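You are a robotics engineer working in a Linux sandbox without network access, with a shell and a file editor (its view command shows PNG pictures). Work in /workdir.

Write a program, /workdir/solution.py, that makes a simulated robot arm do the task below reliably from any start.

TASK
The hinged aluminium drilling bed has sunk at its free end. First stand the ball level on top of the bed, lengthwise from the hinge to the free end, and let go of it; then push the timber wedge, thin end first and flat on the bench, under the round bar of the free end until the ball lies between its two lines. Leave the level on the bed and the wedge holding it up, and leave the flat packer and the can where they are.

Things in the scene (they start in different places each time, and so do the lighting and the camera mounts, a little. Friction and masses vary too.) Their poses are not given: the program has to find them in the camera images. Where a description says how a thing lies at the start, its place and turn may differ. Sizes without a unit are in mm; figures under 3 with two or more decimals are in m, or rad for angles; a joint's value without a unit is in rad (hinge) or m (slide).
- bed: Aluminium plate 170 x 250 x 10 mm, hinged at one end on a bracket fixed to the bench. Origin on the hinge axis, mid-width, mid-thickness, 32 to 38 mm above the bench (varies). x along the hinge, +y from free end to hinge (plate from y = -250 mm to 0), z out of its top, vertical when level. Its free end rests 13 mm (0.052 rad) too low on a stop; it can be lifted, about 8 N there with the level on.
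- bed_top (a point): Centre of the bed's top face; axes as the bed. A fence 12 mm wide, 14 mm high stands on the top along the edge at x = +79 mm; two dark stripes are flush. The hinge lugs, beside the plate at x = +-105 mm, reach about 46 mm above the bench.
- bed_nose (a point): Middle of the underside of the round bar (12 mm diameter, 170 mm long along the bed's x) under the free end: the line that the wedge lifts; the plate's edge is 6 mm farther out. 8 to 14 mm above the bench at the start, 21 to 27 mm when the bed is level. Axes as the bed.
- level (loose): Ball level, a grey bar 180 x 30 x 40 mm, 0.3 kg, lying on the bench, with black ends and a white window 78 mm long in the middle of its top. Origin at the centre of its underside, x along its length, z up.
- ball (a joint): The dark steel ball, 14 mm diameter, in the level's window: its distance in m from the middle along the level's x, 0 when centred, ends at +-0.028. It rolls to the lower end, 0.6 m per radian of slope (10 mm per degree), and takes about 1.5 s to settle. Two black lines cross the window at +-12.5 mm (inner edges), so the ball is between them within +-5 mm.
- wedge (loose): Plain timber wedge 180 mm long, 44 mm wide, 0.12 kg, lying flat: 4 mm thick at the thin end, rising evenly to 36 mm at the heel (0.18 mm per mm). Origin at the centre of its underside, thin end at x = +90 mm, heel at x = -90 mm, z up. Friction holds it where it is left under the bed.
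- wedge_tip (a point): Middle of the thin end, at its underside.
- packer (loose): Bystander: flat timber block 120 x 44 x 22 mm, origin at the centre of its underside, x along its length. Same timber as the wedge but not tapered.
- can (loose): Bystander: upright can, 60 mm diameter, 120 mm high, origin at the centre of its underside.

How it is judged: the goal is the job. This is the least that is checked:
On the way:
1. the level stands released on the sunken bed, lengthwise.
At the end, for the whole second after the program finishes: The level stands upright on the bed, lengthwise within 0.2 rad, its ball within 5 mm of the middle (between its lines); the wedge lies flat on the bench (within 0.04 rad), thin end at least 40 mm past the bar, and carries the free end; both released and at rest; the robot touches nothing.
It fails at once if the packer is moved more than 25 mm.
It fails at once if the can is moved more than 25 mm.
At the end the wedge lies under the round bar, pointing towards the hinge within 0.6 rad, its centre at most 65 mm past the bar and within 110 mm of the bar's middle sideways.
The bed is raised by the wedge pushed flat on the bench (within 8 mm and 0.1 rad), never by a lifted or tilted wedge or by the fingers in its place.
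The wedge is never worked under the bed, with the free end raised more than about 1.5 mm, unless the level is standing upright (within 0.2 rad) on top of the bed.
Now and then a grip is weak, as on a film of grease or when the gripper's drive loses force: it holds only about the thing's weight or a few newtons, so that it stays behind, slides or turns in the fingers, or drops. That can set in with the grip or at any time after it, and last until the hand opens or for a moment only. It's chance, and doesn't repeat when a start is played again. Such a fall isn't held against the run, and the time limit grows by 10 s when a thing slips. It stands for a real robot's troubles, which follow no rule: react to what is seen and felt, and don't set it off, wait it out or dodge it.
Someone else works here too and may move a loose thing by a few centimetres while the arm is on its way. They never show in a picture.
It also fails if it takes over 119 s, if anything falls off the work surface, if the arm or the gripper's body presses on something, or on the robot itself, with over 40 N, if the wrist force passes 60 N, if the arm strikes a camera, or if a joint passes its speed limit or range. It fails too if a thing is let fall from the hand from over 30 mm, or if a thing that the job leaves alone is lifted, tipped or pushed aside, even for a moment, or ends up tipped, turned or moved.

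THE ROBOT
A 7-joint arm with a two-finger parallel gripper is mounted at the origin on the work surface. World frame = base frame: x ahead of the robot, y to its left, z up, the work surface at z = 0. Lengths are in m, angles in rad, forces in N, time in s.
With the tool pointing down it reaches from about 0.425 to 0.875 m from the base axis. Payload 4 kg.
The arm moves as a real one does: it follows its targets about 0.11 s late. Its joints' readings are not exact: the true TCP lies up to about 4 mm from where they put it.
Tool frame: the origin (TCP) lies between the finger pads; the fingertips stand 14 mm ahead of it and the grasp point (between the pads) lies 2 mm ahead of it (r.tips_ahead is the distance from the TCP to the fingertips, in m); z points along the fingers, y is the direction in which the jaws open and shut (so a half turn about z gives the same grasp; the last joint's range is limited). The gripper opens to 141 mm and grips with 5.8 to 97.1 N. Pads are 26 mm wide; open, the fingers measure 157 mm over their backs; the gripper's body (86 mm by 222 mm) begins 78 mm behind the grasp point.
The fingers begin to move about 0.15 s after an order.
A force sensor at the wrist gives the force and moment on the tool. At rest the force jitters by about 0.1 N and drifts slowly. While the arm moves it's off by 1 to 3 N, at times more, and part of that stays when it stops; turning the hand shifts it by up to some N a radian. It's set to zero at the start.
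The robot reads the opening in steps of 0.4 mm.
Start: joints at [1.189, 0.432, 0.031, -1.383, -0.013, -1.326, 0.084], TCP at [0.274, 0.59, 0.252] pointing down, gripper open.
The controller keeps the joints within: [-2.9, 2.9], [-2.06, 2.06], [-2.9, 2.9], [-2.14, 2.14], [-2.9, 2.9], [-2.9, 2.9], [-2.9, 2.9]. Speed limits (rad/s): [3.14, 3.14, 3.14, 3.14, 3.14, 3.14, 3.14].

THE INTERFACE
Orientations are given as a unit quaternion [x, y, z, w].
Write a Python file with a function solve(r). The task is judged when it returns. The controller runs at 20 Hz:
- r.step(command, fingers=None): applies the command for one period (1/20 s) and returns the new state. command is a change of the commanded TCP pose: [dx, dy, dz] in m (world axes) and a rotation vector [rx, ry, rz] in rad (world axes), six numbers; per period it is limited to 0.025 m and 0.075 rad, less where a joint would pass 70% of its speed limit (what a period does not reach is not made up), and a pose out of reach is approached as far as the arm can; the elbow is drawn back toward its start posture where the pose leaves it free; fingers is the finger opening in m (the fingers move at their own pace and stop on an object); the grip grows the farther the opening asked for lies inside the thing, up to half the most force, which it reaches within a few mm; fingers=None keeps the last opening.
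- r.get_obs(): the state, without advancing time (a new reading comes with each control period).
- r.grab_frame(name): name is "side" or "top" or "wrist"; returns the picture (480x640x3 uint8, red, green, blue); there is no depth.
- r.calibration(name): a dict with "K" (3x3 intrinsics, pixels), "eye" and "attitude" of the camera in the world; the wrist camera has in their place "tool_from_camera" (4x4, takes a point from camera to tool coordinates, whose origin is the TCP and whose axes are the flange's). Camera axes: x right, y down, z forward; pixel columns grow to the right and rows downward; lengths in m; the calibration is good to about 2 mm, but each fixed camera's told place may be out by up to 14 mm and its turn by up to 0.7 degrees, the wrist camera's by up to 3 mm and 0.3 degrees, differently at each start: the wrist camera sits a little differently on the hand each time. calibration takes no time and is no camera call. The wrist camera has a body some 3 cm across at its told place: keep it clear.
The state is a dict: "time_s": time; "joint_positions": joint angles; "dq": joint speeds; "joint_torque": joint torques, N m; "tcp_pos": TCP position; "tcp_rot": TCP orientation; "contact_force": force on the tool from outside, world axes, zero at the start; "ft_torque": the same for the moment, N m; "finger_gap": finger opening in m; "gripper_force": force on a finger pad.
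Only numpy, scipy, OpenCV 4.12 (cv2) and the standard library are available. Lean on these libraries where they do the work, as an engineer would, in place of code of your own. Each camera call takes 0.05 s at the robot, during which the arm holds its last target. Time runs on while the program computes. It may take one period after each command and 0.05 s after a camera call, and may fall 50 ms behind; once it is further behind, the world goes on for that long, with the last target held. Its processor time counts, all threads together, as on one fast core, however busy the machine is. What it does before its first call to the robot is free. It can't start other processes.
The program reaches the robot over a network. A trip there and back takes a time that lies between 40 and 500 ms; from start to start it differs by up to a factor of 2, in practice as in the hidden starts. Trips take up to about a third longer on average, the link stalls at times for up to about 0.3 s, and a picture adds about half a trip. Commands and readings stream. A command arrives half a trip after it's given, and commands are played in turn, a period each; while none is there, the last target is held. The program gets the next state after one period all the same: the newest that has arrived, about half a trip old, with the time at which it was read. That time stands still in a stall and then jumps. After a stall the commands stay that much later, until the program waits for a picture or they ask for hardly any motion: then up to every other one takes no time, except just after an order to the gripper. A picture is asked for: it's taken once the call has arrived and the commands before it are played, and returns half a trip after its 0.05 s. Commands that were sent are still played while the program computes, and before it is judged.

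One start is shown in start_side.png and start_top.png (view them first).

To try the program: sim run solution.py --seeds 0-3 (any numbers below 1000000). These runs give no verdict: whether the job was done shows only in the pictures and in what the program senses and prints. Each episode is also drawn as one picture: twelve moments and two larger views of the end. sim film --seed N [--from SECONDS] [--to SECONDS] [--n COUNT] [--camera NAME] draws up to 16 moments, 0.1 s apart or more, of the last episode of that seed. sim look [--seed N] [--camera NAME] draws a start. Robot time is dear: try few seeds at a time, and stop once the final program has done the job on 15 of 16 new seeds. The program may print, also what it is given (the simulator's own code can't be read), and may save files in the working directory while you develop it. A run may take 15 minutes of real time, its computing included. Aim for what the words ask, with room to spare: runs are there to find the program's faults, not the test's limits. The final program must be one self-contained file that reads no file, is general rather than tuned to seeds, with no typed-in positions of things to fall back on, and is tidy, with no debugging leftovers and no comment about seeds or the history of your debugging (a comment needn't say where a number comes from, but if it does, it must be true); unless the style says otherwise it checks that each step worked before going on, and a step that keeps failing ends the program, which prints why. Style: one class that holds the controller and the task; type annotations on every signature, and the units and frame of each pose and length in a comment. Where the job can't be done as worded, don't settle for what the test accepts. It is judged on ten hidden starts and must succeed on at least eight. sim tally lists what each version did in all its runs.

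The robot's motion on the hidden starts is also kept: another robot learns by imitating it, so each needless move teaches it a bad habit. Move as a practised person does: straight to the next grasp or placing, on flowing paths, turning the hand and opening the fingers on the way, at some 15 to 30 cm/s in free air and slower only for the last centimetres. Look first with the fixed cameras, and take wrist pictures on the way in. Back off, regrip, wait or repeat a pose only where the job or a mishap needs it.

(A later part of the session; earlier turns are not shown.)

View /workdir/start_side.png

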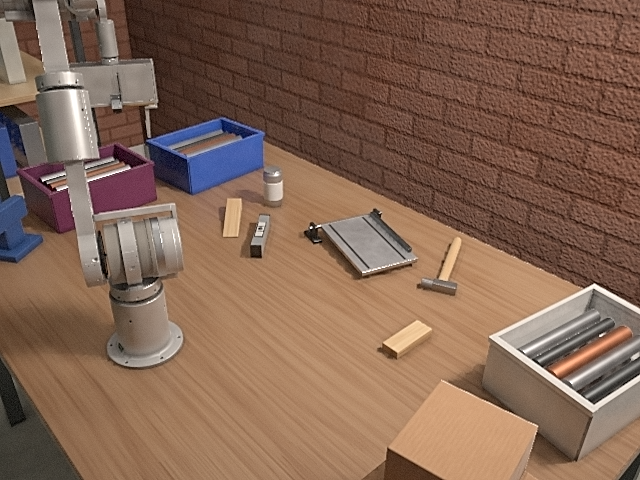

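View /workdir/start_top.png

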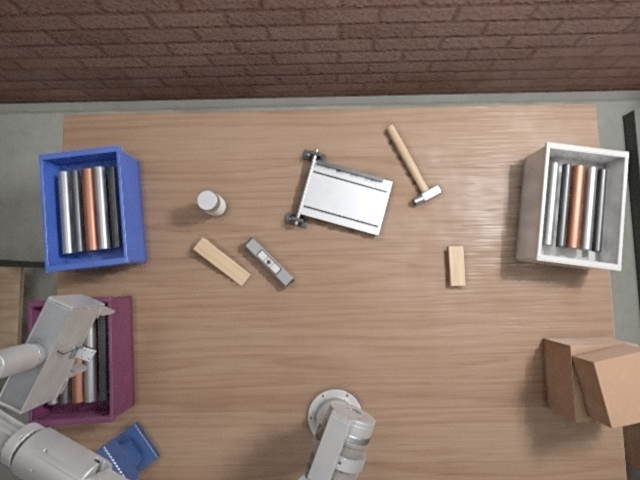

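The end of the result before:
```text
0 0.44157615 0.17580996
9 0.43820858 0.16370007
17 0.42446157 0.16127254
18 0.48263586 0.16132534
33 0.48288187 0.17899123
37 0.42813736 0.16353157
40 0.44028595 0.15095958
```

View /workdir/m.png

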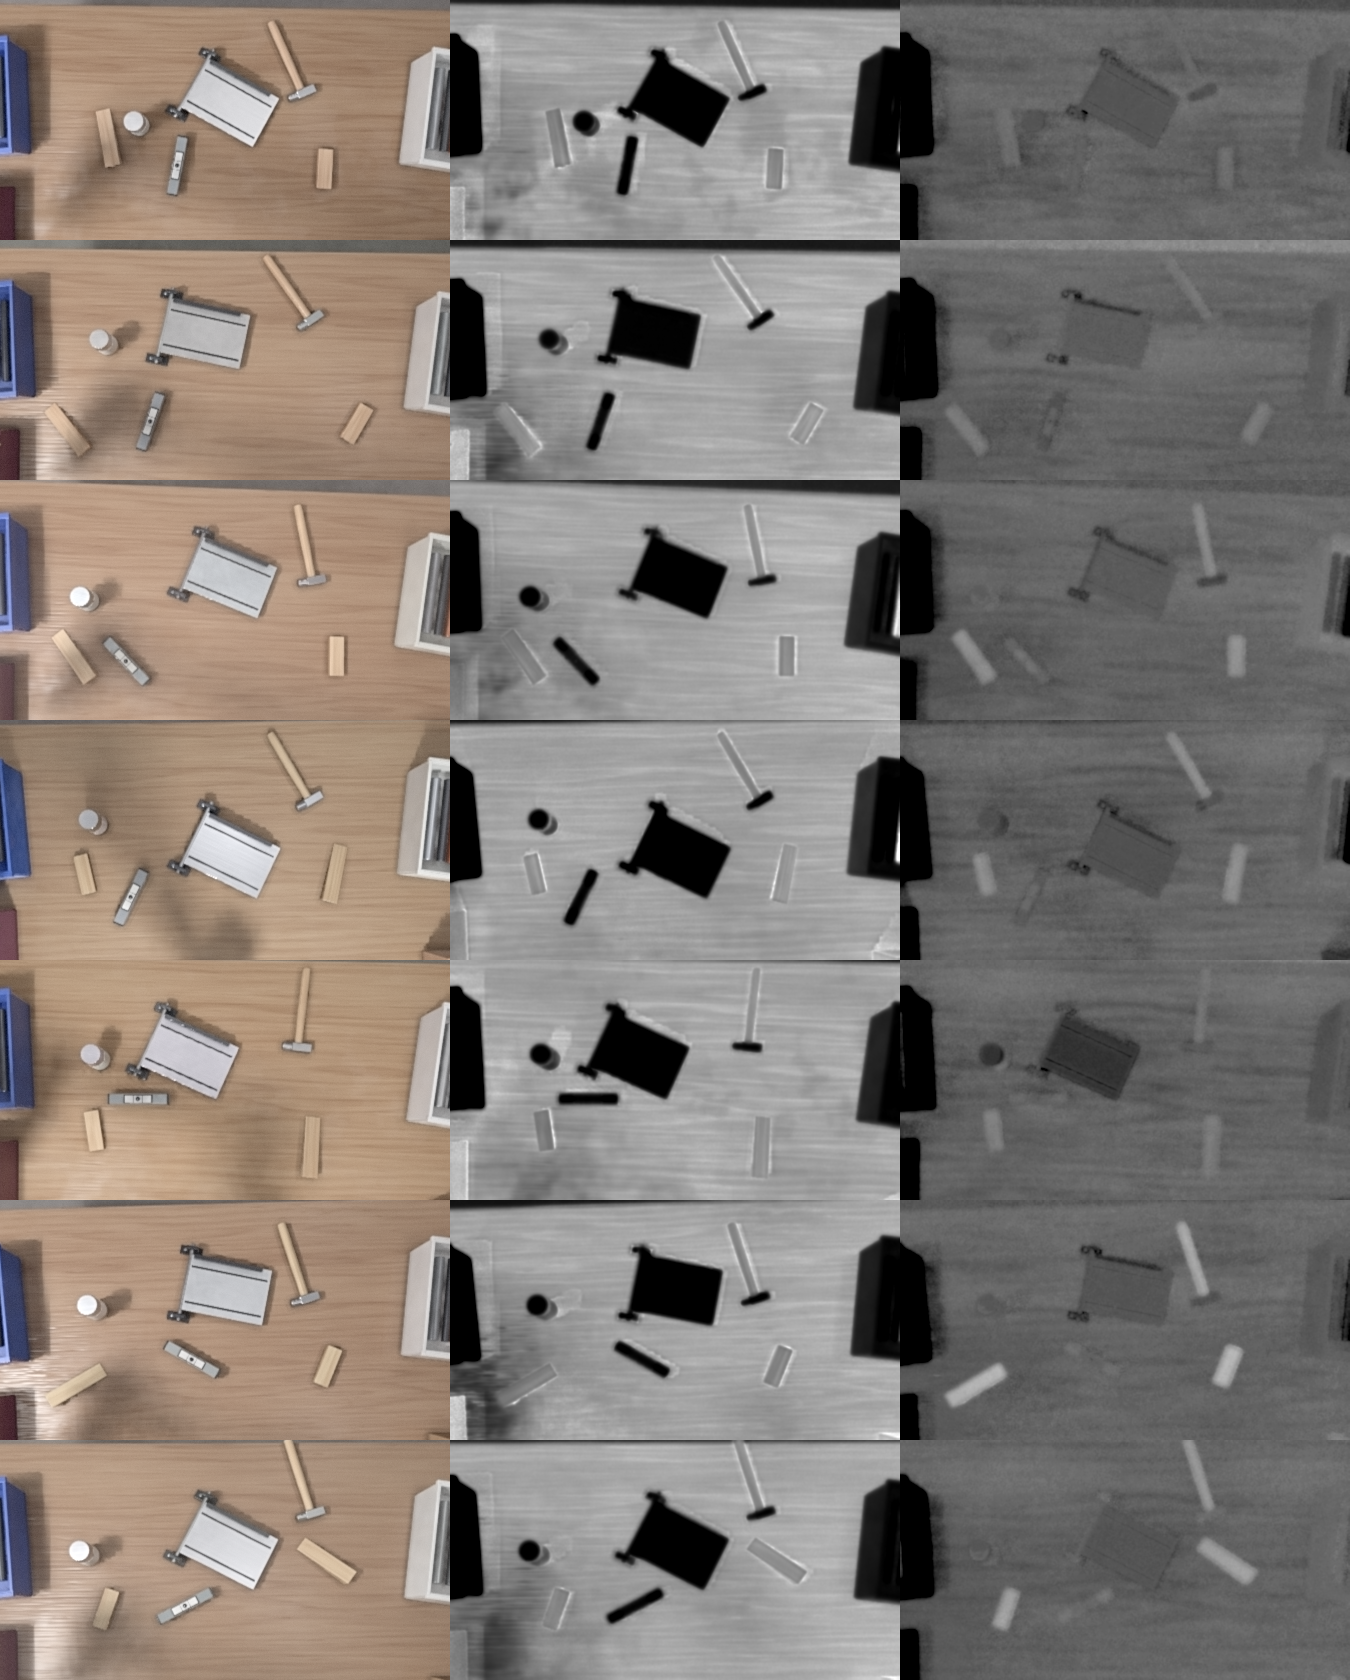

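```bash
cd /workdir; cat > ex1.py <<'E'
import numpy as np, cv2, pickle
from scipy.spatial.transform import Rotation as Rot
def solve(r):
    np.set_printoptions(precision=4,suppress=True,linewidth=200)
    o=r.get_obs()
    cal={n:r.calibration(n) for n in('top','side','wrist')}
    c=cal['top']
    def bp(u,v,z):
        d=Rot.from_quat(c['attitude']).apply(np.linalg.solve(c['K'],[u,v,1]));return c['eye']+d*(z-c['eye'][2])/d[2]
    S={'p':o['tcp_pos'].copy(),'R':Rot.from_quat(o['tcp_rot'])}
    log=[];pics=[]
    def st(p,R,f=None):
        o=r.step(np.r_[p-S['p'],(R*S['R'].inv()).as_rotvec()],f);S['p']=p;S['R']=R
        log.append(dict(o,cmd=p));return o
    def down(y): return Rot.from_euler('z',y)*Rot.from_euler('x',np.pi)
    def go(p,y,T,f=None):
        p0,R0=S['p'],S['R'];w=(down(y)*R0.inv()).as_rotvec();n=int(T*20)
        for i in range(1,n+1):
            s=i/n;s=s*s*(3-2*s);st(p0+(np.array(p)-p0)*s,Rot.from_rotvec(w*s)*R0,f)
    def pic(n='wrist'):
        a=r.get_obs();im=r.grab_frame(n);b=r.get_obs();pics.append((n,im,b));print(n,a['time_s'],b['time_s'],a['tcp_pos']-S['p'],b['tcp_pos']-S['p'],b['joint_positions'],b['contact_force'])
    L=bp(287,265,.04);B=bp(340,204,.035);W=bp(218,238,.02)
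    print(L,B,W)
    go([W[0]-.03,W[1],.2],0.15,2.0,.1);pic();pic()
    go([L[0]-.03,L[1],.2],-0.15,1.2);pic()
    go([L[0]-.03,L[1],.11],-0.15,0.8);pic()
    go([B[0],B[1],.15],1.05,1.5);pic()
    go([B[0]-.07,B[1]-.13,.15],1.05,1);pic()
    go([B[0]-.1,B[1]-.2,.10],1.05,1);pic();pic('top');pic('side')
    go([B[0]-.1,B[1]-.2,.022],1.05,1,0.02)
    for i in range(10): st(S['p'],S['R'])
    for i in range(90):
        o=st(S['p']-[0,0,.0002],S['R'])
        if o['contact_force'][2]>12:break
    for i in range(15): st(S['p'],S['R'])
    go(S['p']+[0,0,.05],1.05,0.8)
    pickle.dump((cal,log,pics),open('/workdir/data/ex1.pkl','wb'))
E
sim run ex1.py --seeds 0; cat > t2.py <<'E'
import pickle,cv2,numpy as np
np.set_printoptions(precision=4,suppress=True,linewidth=200)
cal,log,pics=pickle.load(open('data/ex1.pkl','rb'))
I=[p[1][...,::-1] for p in pics]
cv2.imwrite('m.png',np.vstack([np.hstack([I[0],I[2]]),np.hstack([I[3],I[4]]),np.hstack([I[5],I[6]])]))
cv2.imwrite('m2.png',np.hstack([I[7],I[8]]))
for l in log[::3]: print(round(l['time_s'],3),l['cmd'],l['tcp_pos']-l['cmd'],l['contact_force'].round(1),round(l['finger_gap'],4))
E
python3 t2.py
```

View /workdir/m.png

View /workdir/m2.png

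```text
seed 0: ran (17.87 s)
  peaks (forces smoothed over 0.04 s; joint_speed as a share of its limit): {'wrist_N': 22.3, 'joint_speed': 0.47}
  printed:
    [0.4442 0.1173 0.04  ] [ 0.6311 -0.0418  0.035 ] [0.5263 0.3315 0.02  ]
    wrist 1.9 2.2333 [-0.0147  0.0161  0.0041] [ 0.0004 -0.0032 -0.0004] [ 0.8195  0.4159 -0.2117 -1.5596  0.0884 -1.1822  0.4419] [ 4.0519 -3.2737 -0.0753]
    wrist 2.2333 2.525 [ 0.0004 -0.0032 -0.0004] [ 0.0007 -0.0015  0.0001] [ 0.8186  0.4159 -0.2082 -1.5579  0.0872 -1.1821  0.4429] [ 3.7935 -3.2958 -0.2424]
    wrist 3.7583 4.1167 [0.015  0.0333 0.0008] [ 0.0014 -0.0009  0.0005] [ 0.6948  0.1302 -0.3316 -1.9317  0.0441 -1.092   0.4927] [ 4.5477 -4.9211 -0.1149]
    wrist 4.925 5.2417 [ 0.0018 -0.0017  0.029 ] [ 0.0015 -0.0022  0.0015] [ 0.6635  0.244  -0.3178 -2.0436  0.0936 -0.8711  0.4433] [ 4.5757 -5.1824 -0.0941]
    wrist 6.75 7.0667 [-0.022   0.0137 -0.006 ] [-0.0003 -0.0018 -0.0016] [ 0.0352  0.4819 -0.0382 -1.5635  0.0169 -1.0937 -1.0561] [ 0.2861 -0.2419  0.127 ]
    wrist 8.0667 8.4083 [0.0166 0.0251 0.0002] [ 0.0005 -0.0023  0.0003] [-0.1597  0.4113 -0.0767 -1.6724  0.031  -1.0571 -1.2946] [ 0.3259 -0.0764  0.0909]
    wrist 9.4083 9.75 [0.0065 0.0105 0.0104] [ 0.0002 -0.0035  0.0007] [-0.2876  0.459  -0.0818 -1.731   0.0402 -0.9486 -1.4313] [ 0.3047 -0.4338 -0.0423]
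    top 9.75 10.05 [ 0.0002 -0.0035  0.0007] [ 0.001  -0.0023  0.0005] [-0.287   0.4591 -0.0799 -1.7312  0.0402 -0.9481 -1.432 ] [ 0.2473  0.0949 -0.0768]
    side 10.05 10.3667 [ 0.001  -0.0023  0.0005] [ 0.0013 -0.0015  0.0005] [-0.2861  0.4591 -0.0795 -1.7312  0.0402 -0.9481 -1.4319] [ 0.3227 -0.1483  0.067 ]
seed 0 drawn, picture: /workdir/pics/film_3_0.png
1 run
0.0 [0.2729 0.5906 0.252 ] [-0.0004  0.0005  0.0001] [0. 0. 0.] 0.1405
0.117 [0.2788 0.5839 0.2506] [-0.0062  0.0073  0.0015] [ 0.1 -0.  -0. ] 0.1405
0.25 [0.2907 0.5701 0.2479] [-0.018   0.0209  0.0047] [-0.1  0.2 -0.4] 0.1405
0.417 [0.3075 0.5506 0.244 ] [-0.03    0.0343  0.0084] [-1.8  0.9  0.1] 0.1228
0.567 [0.3281 0.5267 0.2392] [-0.0367  0.0427  0.0098] [-0.1  1.5 -1.5] 0.1032
0.692 [0.3513 0.4997 0.2338] [-0.0457  0.0532  0.0117] [-0.7  0.8 -0.1] 0.1001
0.875 [0.376 0.471 0.228] [-0.0448  0.0523  0.0114] [ 0.8 -0.5 -0.9] 0.1001
1.0 [0.4012 0.4419 0.2222] [-0.0505  0.059   0.0127] [ 1.8 -0.1 -1. ] 0.1001
1.175 [0.4255 0.4136 0.2165] [-0.0461  0.0539  0.0117] [ 2.3 -1.7  0.1] 0.1001
1.308 [0.448  0.3876 0.2113] [-0.0465  0.0541  0.0118] [ 0.6 -0.7 -1.2] 0.1001
1.467 [0.4674 0.365  0.2067] [-0.0402  0.047   0.0126] [ 3.2 -2.  -0.2] 0.1001
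1.617 [0.4827 0.3472 0.2032] [-0.0322  0.0378  0.011 ] [ 3.2 -1.1  0.7] 0.1001
1.742 [0.4928 0.3356 0.2008] [-0.0268  0.0311  0.0084] [ 4.1 -2.2  0. ] 0.1001
1.9 [0.4963 0.3315 0.2   ] [-0.0147  0.0161  0.0041] [ 4.6 -3.4 -0.2] 0.1001
2.683 [0.4928 0.3223 0.2   ] [0.0045 0.0077 0.0002] [ 4.  -3.2 -0.3] 0.1001
2.858 [0.4835 0.298  0.2   ] [0.0143 0.0319 0.0002] [ 3.9 -3.3 -0.1] 0.1001
2.992 [0.4704 0.2637 0.2   ] [ 0.0237  0.0618 -0.0007] [ 4.5 -3.6 -0. ] 0.1001
3.125 [0.4553 0.2244 0.2   ] [ 0.0301  0.0828 -0.0007] [ 4.5 -2.5 -0.4] 0.1001
3.292 [0.4402 0.1851 0.2   ] [ 0.0322  0.0851 -0.0001] [ 4.9 -3.5 -0.5] 0.1001
3.45 [0.427  0.1508 0.2   ] [0.0303 0.078  0.0004] [ 3.8 -3.9  1.2] 0.1001
3.6 [0.4177 0.1265 0.2   ] [0.0251 0.0628 0.0007] [ 3.3 -4.1 -1.6] 0.1001
3.758 [0.4142 0.1173 0.2   ] [0.015  0.0333 0.0008] [ 5.  -5.   0.9] 0.1001
4.267 [0.4142 0.1173 0.1917] [ 0.0014 -0.0011  0.0087] [ 4.7 -4.7 -0.1] 0.1001
4.4 [0.4142 0.1173 0.1715] [ 0.0015 -0.0013  0.0284] [ 4.2 -4.4  0.1] 0.1001
4.567 [0.4142 0.1173 0.1466] [ 0.0022 -0.0019  0.0454] [ 5.1 -4.6  0.4] 0.1001
4.717 [0.4142 0.1173 0.1241] [ 0.0018 -0.0017  0.0481] [ 4.1 -5.4  0.7] 0.1001
4.875 [0.4142 0.1173 0.111 ] [ 0.0019 -0.0017  0.0358] [ 4.5 -5.6 -0.2] 0.1001
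5.342 [0.417  0.1153 0.1105] [-0.0009 -0.0004  0.0004] [ 4.5 -4.8  0. ] 0.1001
5.492 [0.4303 0.1055 0.113 ] [-0.0142  0.0095 -0.0023] [ 4.5 -4.9  0.3] 0.1001
5.65 [0.4522 0.0894 0.117 ] [-0.0346  0.0242 -0.0071] [ 2.8 -3.7  0.1] 0.1001
5.792 [0.4803 0.0688 0.1222] [-0.0486  0.0347 -0.0099] [ 4.6 -5.5  0.5] 0.1001
5.942 [0.5118 0.0457 0.128 ] [-0.0598  0.0432 -0.0119] [ 5.1 -3.1  0.8] 0.1001
6.092 [0.5442 0.0219 0.134 ] [-0.0641  0.0473 -0.0129] [ 4.2 -1.7 -0. ] 0.1001
6.242 [ 0.5749 -0.0005  0.1396] [-0.0629  0.0471 -0.0129] [ 2.  -2.6  0.5] 0.1001
6.35 [ 0.6012 -0.0198  0.1445] [-0.0659  0.0503 -0.0137] [ 1.8 -2.1  1. ] 0.1001
6.533 [ 0.6205 -0.034   0.1481] [-0.0475  0.0373 -0.0106] [ 0.2 -2.1  0.3] 0.1001
6.683 [ 0.6304 -0.0413  0.1499] [-0.0308  0.0226 -0.0077] [ 3.8 -0.6  1.1] 0.1001
7.15 [ 0.6291 -0.0454  0.15  ] [ 0.0023  0.0021 -0.001 ] [0.4 0.4 0.3] 0.1001
7.292 [ 0.6201 -0.0621  0.15  ] [ 0.0118  0.0189 -0.0003] [ 0.3  0.2 -0.2] 0.1001
7.45 [ 0.6064 -0.0875  0.15  ] [ 0.025   0.0439 -0.0005] [1.3 0.7 0.4] 0.1001
7.608 [ 0.5909 -0.1165  0.15  ] [ 0.0321  0.0573 -0.0011] [ 0.7  1.1 -0.9] 0.1001
7.75 [ 0.5762 -0.1437  0.15  ] [ 0.0337  0.0587 -0.0003] [-0.7  0.4  0.6] 0.1001
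7.925 [ 0.5653 -0.1639  0.15  ] [0.0265 0.0443 0.0001] [-0.1  1.8  1.4] 0.1001
8.067 [ 0.5611 -0.1718  0.15  ] [0.0166 0.0251 0.0002] [-0.4  1.3 -0.1] 0.1001
8.533 [ 0.5593 -0.176   0.147 ] [0.0027 0.0022 0.0034] [ 0.5  0.2 -0.1] 0.1001
8.692 [ 0.5546 -0.1869  0.1392] [0.0075 0.0131 0.011 ] [ 0.4 -0.   0.1] 0.1001
8.858 [ 0.5483 -0.2015  0.1287] [0.0133 0.0271 0.0191] [ 1.   3.6 -0.5] 0.1001
8.992 [ 0.5416 -0.2171  0.1176] [0.0157 0.031  0.0242] [ 0.  -1.   1.3] 0.1001
9.158 [ 0.5358 -0.2308  0.1078] [0.014  0.0274 0.0211] [0.9 0.1 0.3] 0.1001
9.283 [ 0.5319 -0.2398  0.1014] [0.0115 0.0221 0.0176] [ 0.7 -0.3 -0.2] 0.1001
10.425 [ 0.5311 -0.2418  0.0994] [ 0.0013 -0.0015  0.001 ] [ 0.5 -0.1  0.1] 0.1001
10.55 [ 0.5311 -0.2418  0.0919] [ 0.0013 -0.0015  0.0085] [0.5 0.  0.1] 0.1001
10.725 [ 0.5311 -0.2418  0.078 ] [ 0.0017 -0.001   0.021 ] [ 0.6 -0.3  0.8] 0.0997
10.842 [ 0.5311 -0.2418  0.061 ] [ 0.0021 -0.0002  0.0324] [ 0.2 -0.5 -0.2] 0.0882
11.017 [ 0.5311 -0.2418  0.044 ] [0.0023 0.0006 0.0339] [ 0.8 -0.4  0.6] 0.0635
11.167 [ 0.5311 -0.2418  0.0301] [0.0023 0.0007 0.0309] [-0.8  0.6 -0.4] 0.0423
11.325 [ 0.5311 -0.2418  0.0226] [ 0.0017 -0.0005  0.0209] [-0.7 -0.5 -0.1] 0.0223
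11.475 [ 0.5311 -0.2418  0.022 ] [ 0.001  -0.0019  0.0081] [ 0.5 -0.1 -1.8] 0.02
11.6 [ 0.5311 -0.2418  0.022 ] [ 0.0005 -0.0029  0.0019] [ 0.1  0.  -0.4] 0.02
11.767 [ 0.5311 -0.2418  0.022 ] [ 0.0002 -0.0042  0.0006] [ 0.4 -0.3  0.1] 0.02
11.917 [ 0.5311 -0.2418  0.0218] [ 0.0004 -0.0034  0.0006] [ 0.9 -0.   0.2] 0.02
12.067 [ 0.5311 -0.2418  0.0212] [ 0.0008 -0.0023  0.001 ] [ 0.7  0.  -0.2] 0.02
12.2 [ 0.5311 -0.2418  0.0206] [ 0.0012 -0.0019  0.0015] [ 0.6 -0.1  0.1] 0.02
12.367 [ 0.5311 -0.2418  0.02  ] [ 0.0014 -0.0016  0.0019] [ 0.4  0.2 -0.1] 0.02
12.525 [ 0.5311 -0.2418  0.0194] [ 0.0015 -0.0012  0.0017] [ 0.4  0.3 -0.1] 0.02
12.667 [ 0.5311 -0.2418  0.0188] [ 0.0016 -0.0009  0.0016] [ 0.2 -0.1 -0.1] 0.02
12.808 [ 0.5311 -0.2418  0.0182] [ 0.0017 -0.0008  0.0017] [0.6 0.4 0. ] 0.02
12.942 [ 0.5311 -0.2418  0.0176] [ 0.0015 -0.0011  0.0017] [ 0.5 -0.1  0.1] 0.02
13.108 [ 0.5311 -0.2418  0.017 ] [ 0.0014 -0.0014  0.0016] [0.6 0.2 0. ] 0.02
13.258 [ 0.5311 -0.2418  0.0164] [ 0.0013 -0.0016  0.0017] [0.5 0.  0. ] 0.02
13.417 [ 0.5311 -0.2418  0.0158] [ 0.0013 -0.0017  0.0016] [0.3 0.1 0.1] 0.02
13.567 [ 0.5311 -0.2418  0.0152] [ 0.0013 -0.0016  0.0016] [0.1 0.2 0. ] 0.02
13.7 [ 0.5311 -0.2418  0.0146] [ 0.0013 -0.0016  0.0017] [ 0.4 -0.1 -0. ] 0.02
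13.875 [ 0.5311 -0.2418  0.014 ] [ 0.0013 -0.0016  0.0016] [0.2 0.1 0.1] 0.02
14.0 [ 0.5311 -0.2418  0.0134] [ 0.0013 -0.0016  0.0017] [0.3 0.2 0.3] 0.02
14.158 [ 0.5311 -0.2418  0.0128] [ 0.0013 -0.0016  0.0017] [0.3 0.3 0.1] 0.02
14.317 [ 0.5311 -0.2418  0.0122] [ 0.0013 -0.0016  0.0016] [0.2 0.1 0.2] 0.02
14.458 [ 0.5311 -0.2418  0.0116] [ 0.0013 -0.0017  0.0019] [-0.1  0.4  3.4] 0.02
14.592 [ 0.5311 -0.2418  0.011 ] [ 0.0013 -0.0016  0.0025] [-1.2  1.   7.5] 0.02
14.767 [ 0.5311 -0.2418  0.0104] [ 0.0013 -0.0016  0.003 ] [-2.1  1.3 11.8] 0.02
14.9 [ 0.5311 -0.2418  0.0102] [ 0.0013 -0.0015  0.0032] [-3.1  1.6 15. ] 0.02
15.067 [ 0.5311 -0.2418  0.0102] [ 0.0014 -0.0015  0.0032] [-4.   2.2 18.9] 0.02
15.217 [ 0.5311 -0.2418  0.0102] [ 0.0013 -0.0016  0.0031] [-4.2  2.2 19.6] 0.02
15.325 [ 0.5311 -0.2418  0.0102] [ 0.0013 -0.0015  0.0031] [-4.3  2.3 20.1] 0.02
15.508 [ 0.5311 -0.2418  0.0102] [ 0.0013 -0.0015  0.0031] [-4.5  2.3 20.6] 0.02
15.658 [ 0.5311 -0.2418  0.0123] [ 0.0013 -0.0015  0.0009] [-4.5  2.4 21. ] 0.02
15.825 [ 0.5311 -0.2418  0.0218] [ 0.0014 -0.0016 -0.0085] [-4.8  2.5 21.5] 0.02
15.975 [ 0.5311 -0.2418  0.0352] [ 0.0014 -0.0015 -0.0218] [-1.8  0.8 12.9] 0.02
16.1 [ 0.5311 -0.2418  0.0486] [ 0.0002 -0.0014 -0.0324] [ 1.2 -0.1 -0.8] 0.02
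16.242 [ 0.5311 -0.2418  0.0581] [-0.0019 -0.0008 -0.0292] [ 1.  -0.3 -0.7] 0.02
```

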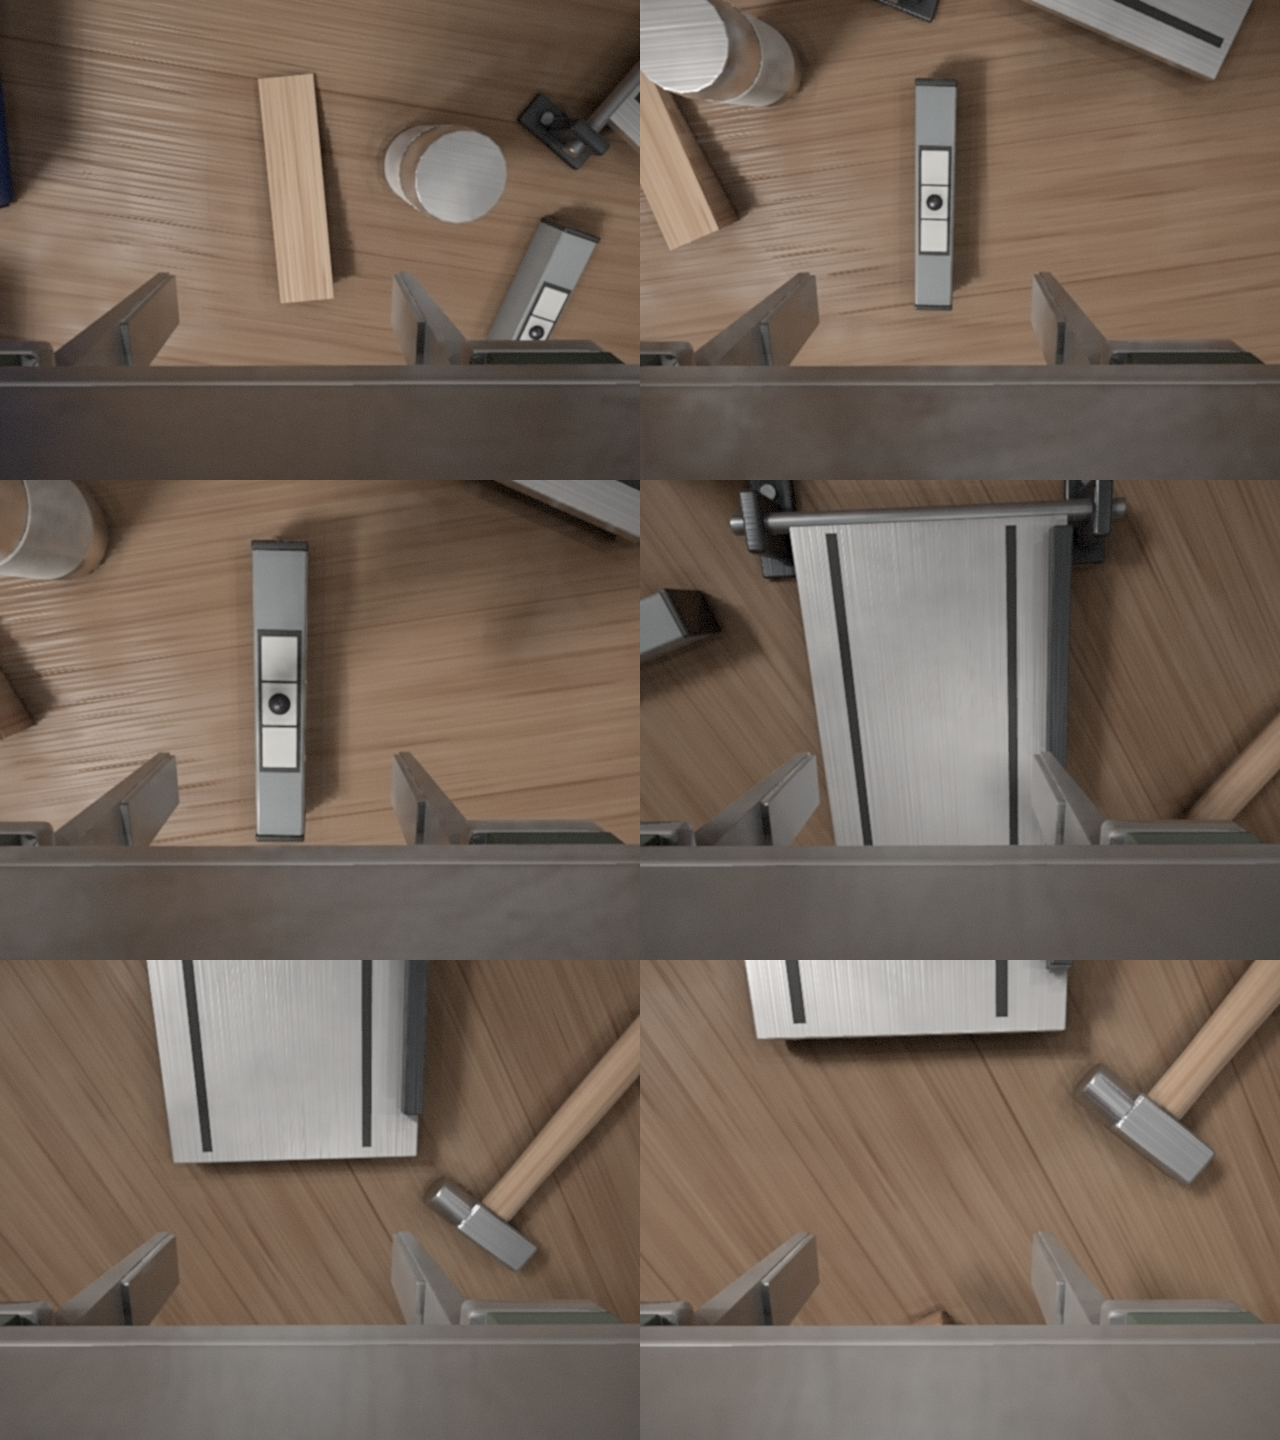

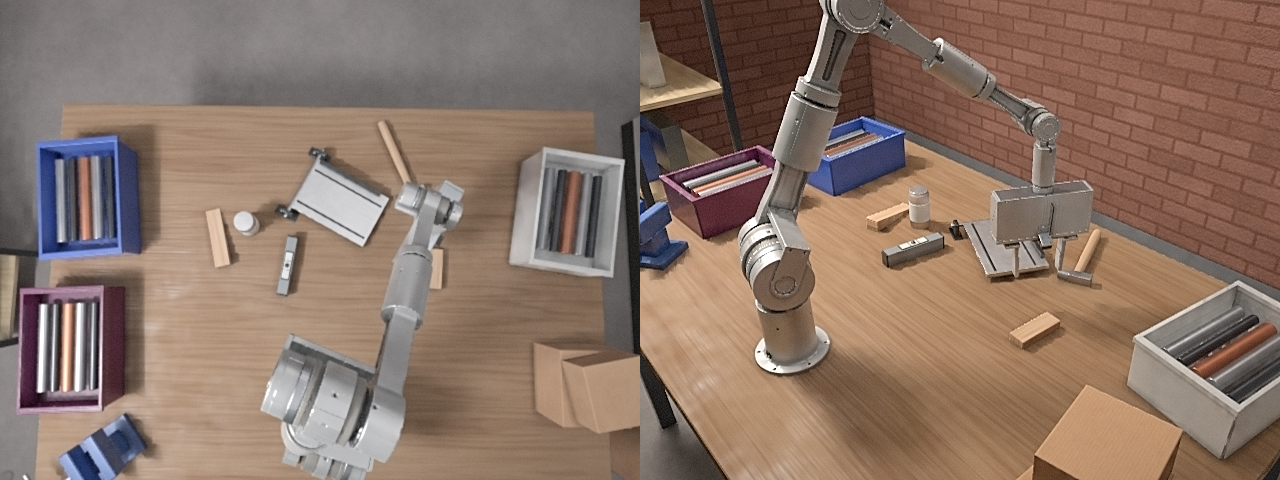

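```bash
cd /workdir; cat > t3.py <<'E'
import pickle,cv2,numpy as np
from scipy.spatial.transform import Rotation as Rot
from scipy.optimize import least_squares
np.set_printoptions(precision=4,suppress=True,linewidth=200)
cal,log,pics=pickle.load(open('data/ex1.pkl','rb'))
def cam(k):
    o=pics[k][2];T=np.eye(4);T[:3,:3]=Rot.from_quat(o['tcp_rot']).as_matrix();T[:3,3]=o['tcp_pos'];return T@cal['wrist']['tool_from_camera']
K=cal['wrist']['K']
def bp(k,u,v,z):
    T=cam(k);d=T[:3,:3]@np.linalg.solve(K,[u,v,1]);return T[:3,3]+d*(z-T[2,3])/d[2]
def rect(k,c,yaw,hx,hy,res,pitch=0):
    T=np.linalg.inv(cam(k));R=Rot.from_euler('ZY',[yaw,pitch]).as_matrix()
    xs,ys=np.meshgrid(np.arange(-hx,hx,res),np.arange(-hy,hy,res))
    P=c+xs[...,None]*R[:,0]-ys[...,None]*R[:,1];q=(P@T[:3,:3].T+T[:3,3])@K.T
    return cv2.remap(pics[k][1][...,::-1].copy(),(q[...,0]/q[...,2]).astype('f'),(q[...,1]/q[...,2]).astype('f'),cv2.INTER_CUBIC)
a,b=bp(3,279,62,.04),bp(3,279,360,.04);print(a,b,np.linalg.norm(a-b));c=(a+b)/2;yaw=np.arctan2(*(a-b)[1::-1])
A=[rect(k,c,yaw,.12,.03,.0002) for k in(3,2,1)]
a,b=bp(5,295,199,.027),bp(4,288,42,.04);print(a,b,np.linalg.norm(a-b));c=(a+b)/2;yaw=np.arctan2(*(b-a)[1::-1])
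B=np.hstack([rect(k,c,yaw,.15,.15,.0005,-.052)[:600,:600] for k in(4,5)])
cv2.imwrite('m.png',np.vstack([x[:300,:1200] for x in A]+[B]))
Q=np.array([l['joint_positions'] for l in log]);P=np.array([l['tcp_pos'] for l in log]);RR=Rot.from_quat([l['tcp_rot'] for l in log])
import itertools
for sg in itertools.product([1,-1],repeat=3):
    R=Rot.identity(len(Q));Rs=[]
    for j,(ax,s) in enumerate(zip('zyzyzyz',[1,sg[0],1,sg[1],1,sg[2],1])):
        R=R*Rot.from_euler(ax,s*Q[:,j]);Rs.append(R.as_matrix())
    e=(R.inv()*RR).as_rotvec()
    M=np.concatenate([np.tile(np.eye(3)[:,2:],(len(Q),1,1))]+[Rs[j][:,:,[0,2]] for j in(2,3)]+[Rs[6][:,:,2:]],2).reshape(-1,6)
    x=np.linalg.lstsq(M,P.ravel(),rcond=None)[0];print(sg,(R.inv()*RR).magnitude().std().round(4),e[0],x,np.abs(M@x-P.ravel()).max())
E
python3 t3.py
```

View /workdir/m.png

```text
[0.5233 0.1037 0.04  ] [0.3494 0.1339 0.04  ] 0.17654719476461744
[ 0.5742 -0.1519  0.027 ] [0.6907 0.0654 0.04  ] 0.24687364901971673
(1, 1, 1) 0.0 [ 1.3207 -0.0833 -2.8493] [-0.0754  0.8592  0.3204  0.1473  0.4163 -0.0182] 0.06462916839634847
(1, 1, -1) 0.0398 [ 3.0576 -0.2555  0.5818] [ 0.1691  1.1375 -0.1786  0.7601  0.7363 -0.366 ] 0.05819721444558967
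(1, -1, 1) 0.0 [ 3.0348 -0.2609  0.769 ] [-0.0081  0.0918  0.5672  0.2698  0.3267  0.1485] 0.04843099288590591
(1, -1, -1) 0.0 [0.     0.     3.1416] [7.9998 0.0443 0.3819 0.0269 0.4556 7.9374] 0.07993808104962696
(-1, 1, 1) 0.0 [-0.0063  0.0159  3.1415] [-8.6492  0.589  -0.6003  0.3424  0.0662 -8.8092] 0.2916174675029958
(-1, 1, -1) 0.0017 [-3.0272  0.264   0.7593] [ 0.4358  0.1209 -0.3033 -0.8942 -0.6413  0.7897] 0.13365883579060506
(-1, -1, 1) 0.0399 [-3.0494  0.2577  0.5727] [-0.5306  1.1927  1.6361  2.2083 -0.7888  1.0607] 0.13261619080410295
(-1, -1, -1) 0.0012 [-1.3132  0.0687 -2.8485] [ 1.333   0.4683 -2.1963  0.44    0.2201 -1.477 ] 0.05205268357624537
```

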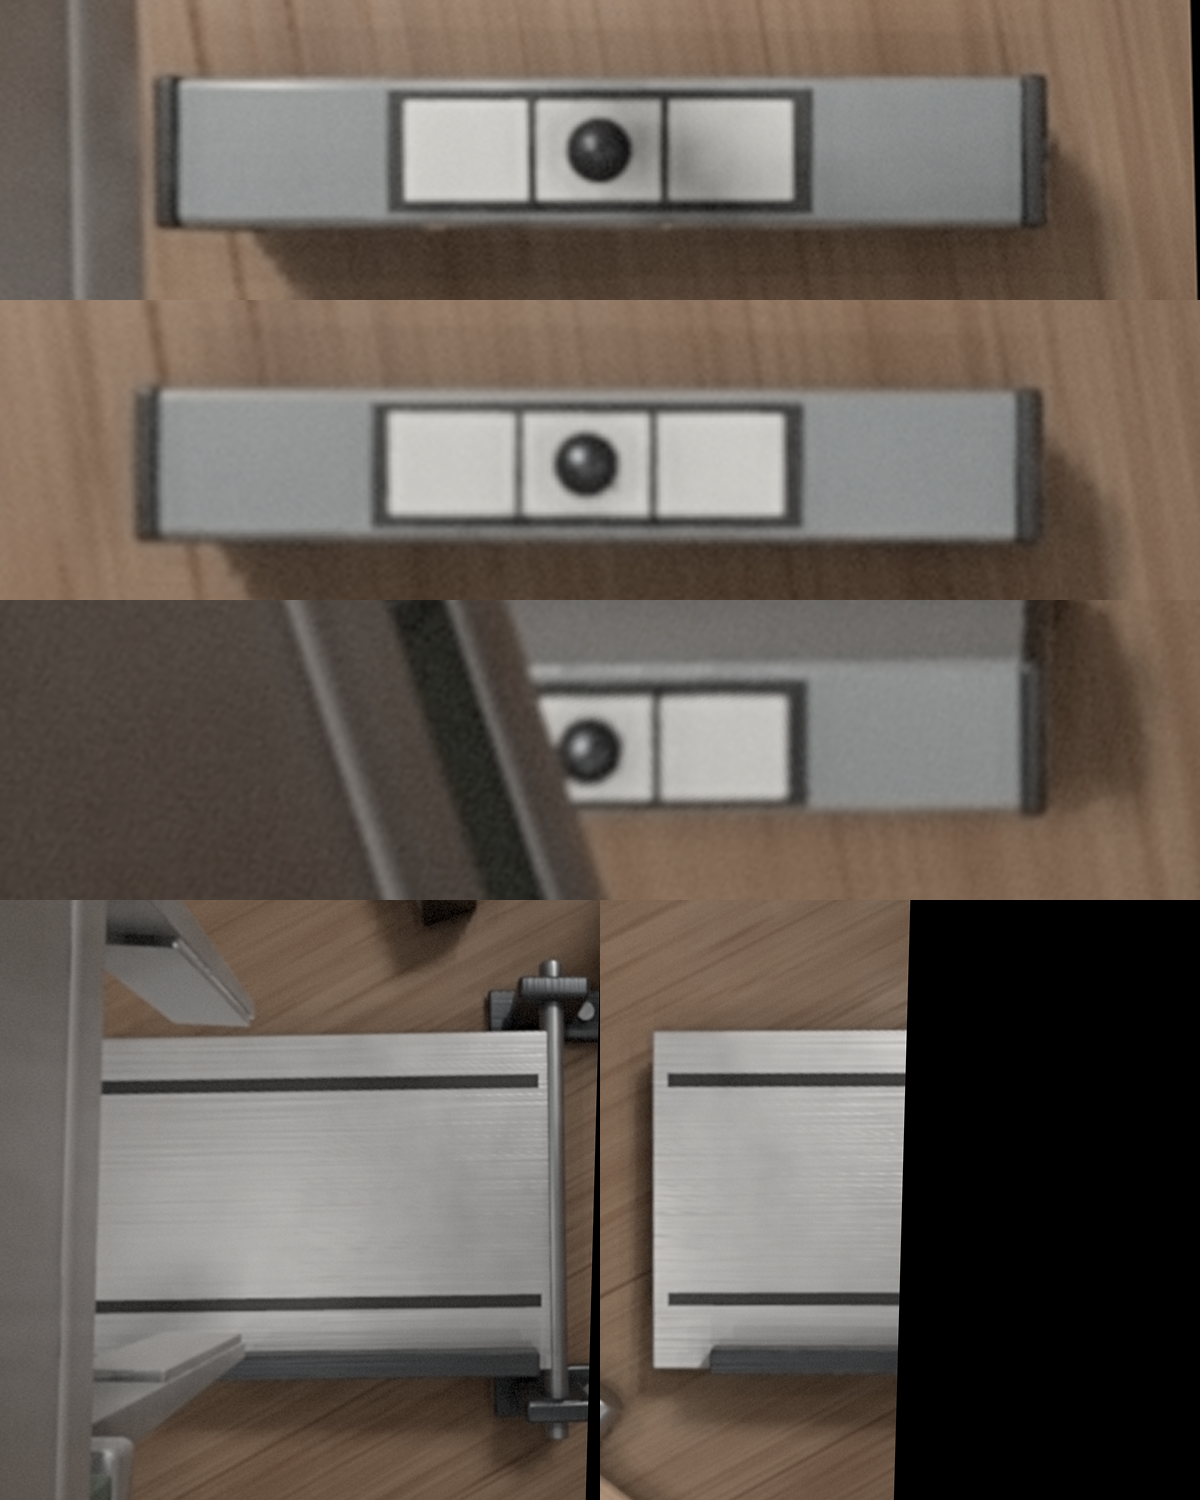

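```bash
cd /workdir; cat > t4.py <<'E'
import pickle,numpy as np,itertools
from scipy.spatial.transform import Rotation as Rot
np.set_printoptions(precision=4,suppress=True,linewidth=200)
cal,log,pics=pickle.load(open('data/ex1.pkl','rb'))
Q=np.array([l['joint_positions'] for l in log]);P=np.array([l['tcp_pos'] for l in log]);RR=Rot.from_quat([l['tcp_rot'] for l in log])
res=[]
for sg in itertools.product([1,-1],repeat=7):
    R=Rot.identity(len(Q));Rs=[]
    for j,(ax,s) in enumerate(zip('zyzyzyz',sg)):
        R=R*Rot.from_euler(ax,s*Q[:,j]);Rs.append(R.as_matrix())
    e=R.inv()*RR; d=(e*e[0].inv()).magnitude().max()
    M=np.concatenate([np.tile(np.eye(3)[:,2:],(len(Q),1,1))]+[Rs[j][:,:,[0,1,2]] for j in(2,4)]+[Rs[0][:,:,:2]],2).reshape(-1,9)
    x=np.linalg.lstsq(M,P.ravel(),rcond=None)[0];res.append((d,sg,e[0].as_rotvec(),x,np.abs(M@x-P.ravel()).max()))
for r in sorted(res,key=lambda r:r[0])[:4]+sorted(res,key=lambda r:r[-1])[:4]:print(r)
print(Q[::20])
E
python3 t4.py
```

```text
(np.float64(8.67793212107445e-16), (1, 1, 1, -1, 1, -1, 1), array([0.    , 0.    , 3.1416]), array([-0.1027,  0.0025, -0.0649,  0.5067, -0.0044, -0.0711,  0.4419,  0.0023,  0.0874]), np.float64(0.0031684628576407192))
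(np.float64(0.030212723917513798), (1, -1, 1, 1, 1, 1, 1), array([-0.0063,  0.0159,  3.1415]), array([-0.0705,  0.28  ,  0.91  ,  0.0488,  0.1736, -1.4412,  0.2725,  0.7355,  0.4169]), np.float64(0.15295018812341388))
(np.float64(0.2101071013085952), (1, 1, 1, -1, -1, -1, 1), array([-0.0025, -0.0296,  3.1367]), array([-0.1032,  0.0025, -0.206 ,  0.5078, -0.0038,  0.0707,  0.442 ,  0.002 ,  0.0865]), np.float64(0.0031329786938365523))
(np.float64(0.22503408040871795), (1, -1, 1, 1, -1, 1, 1), array([-0.0037,  0.0455,  3.1365]), array([ 0.1706,  0.1728, -1.4351, -0.3674,  0.3657,  1.3224,  0.2517,  0.7016,  0.015 ]), np.float64(0.15411548037248068))
(np.float64(2.7715129927875277), (1, 1, 1, -1, -1, 1, 1), array([ 3.016 , -0.2593,  0.7642]), array([-0.1032,  0.0025, -0.206 ,  0.5078, -0.0038,  0.0707,  0.442 ,  0.002 ,  0.0865]), np.float64(0.0031329786938365523))
(np.float64(1.5878397839571008), (1, 1, 1, -1, -1, 1, -1), array([-3.0243, -0.    , -0.7633]), array([-0.1032,  0.0025, -0.206 ,  0.5078, -0.0038,  0.0707,  0.442 ,  0.002 ,  0.0865]), np.float64(0.0031329786938365523))
(np.float64(0.2101071013085952), (1, 1, 1, -1, -1, -1, 1), array([-0.0025, -0.0296,  3.1367]), array([-0.1032,  0.0025, -0.206 ,  0.5078, -0.0038,  0.0707,  0.442 ,  0.002 ,  0.0865]), np.float64(0.0031329786938365523))
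(np.float64(2.984532411581791), (1, 1, 1, -1, -1, -1, -1), array([-0.    ,  0.0283, -2.9747]), array([-0.1032,  0.0025, -0.206 ,  0.5078, -0.0038,  0.0707,  0.442 ,  0.002 ,  0.0865]), np.float64(0.0031329786938365523))
[[ 1.1867  0.4325  0.0343 -1.3834 -0.0098 -1.3235  0.0858]
 [ 1.1039  0.3911 -0.0686 -1.4895  0.0261 -1.2632  0.204 ]
 [ 0.8185  0.4159 -0.2079 -1.5577  0.0869 -1.182   0.4429]
 [ 0.7511  0.2182 -0.284  -1.8286  0.0637 -1.108   0.4879]
 [ 0.663   0.2446 -0.3178 -2.0438  0.0939 -0.8702  0.4429]
 [ 0.3301  0.3547 -0.2028 -1.8298  0.0807 -0.9656 -0.3677]
 [ 0.0119  0.4713 -0.039  -1.5795  0.0151 -1.0901 -1.0911]
 [-0.1761  0.4131 -0.0764 -1.6861  0.0324 -1.0342 -1.3202]
 [-0.2864  0.4734 -0.075  -1.7431  0.0401 -0.9216 -1.432 ]
 [-0.3048  0.5558 -0.06   -1.7919  0.0415 -0.7904 -1.4327]
 [-0.3041  0.5587 -0.0541 -1.7949  0.0366 -0.7842 -1.4286]
 [-0.3084  0.5636 -0.0499 -1.7981  0.0339 -0.7762 -1.4263]
 [-0.3094  0.5664 -0.0477 -1.7994  0.0315 -0.7723 -1.4254]
 [-0.3099  0.5664 -0.0466 -1.7995  0.0297 -0.7725 -1.4238]]
```

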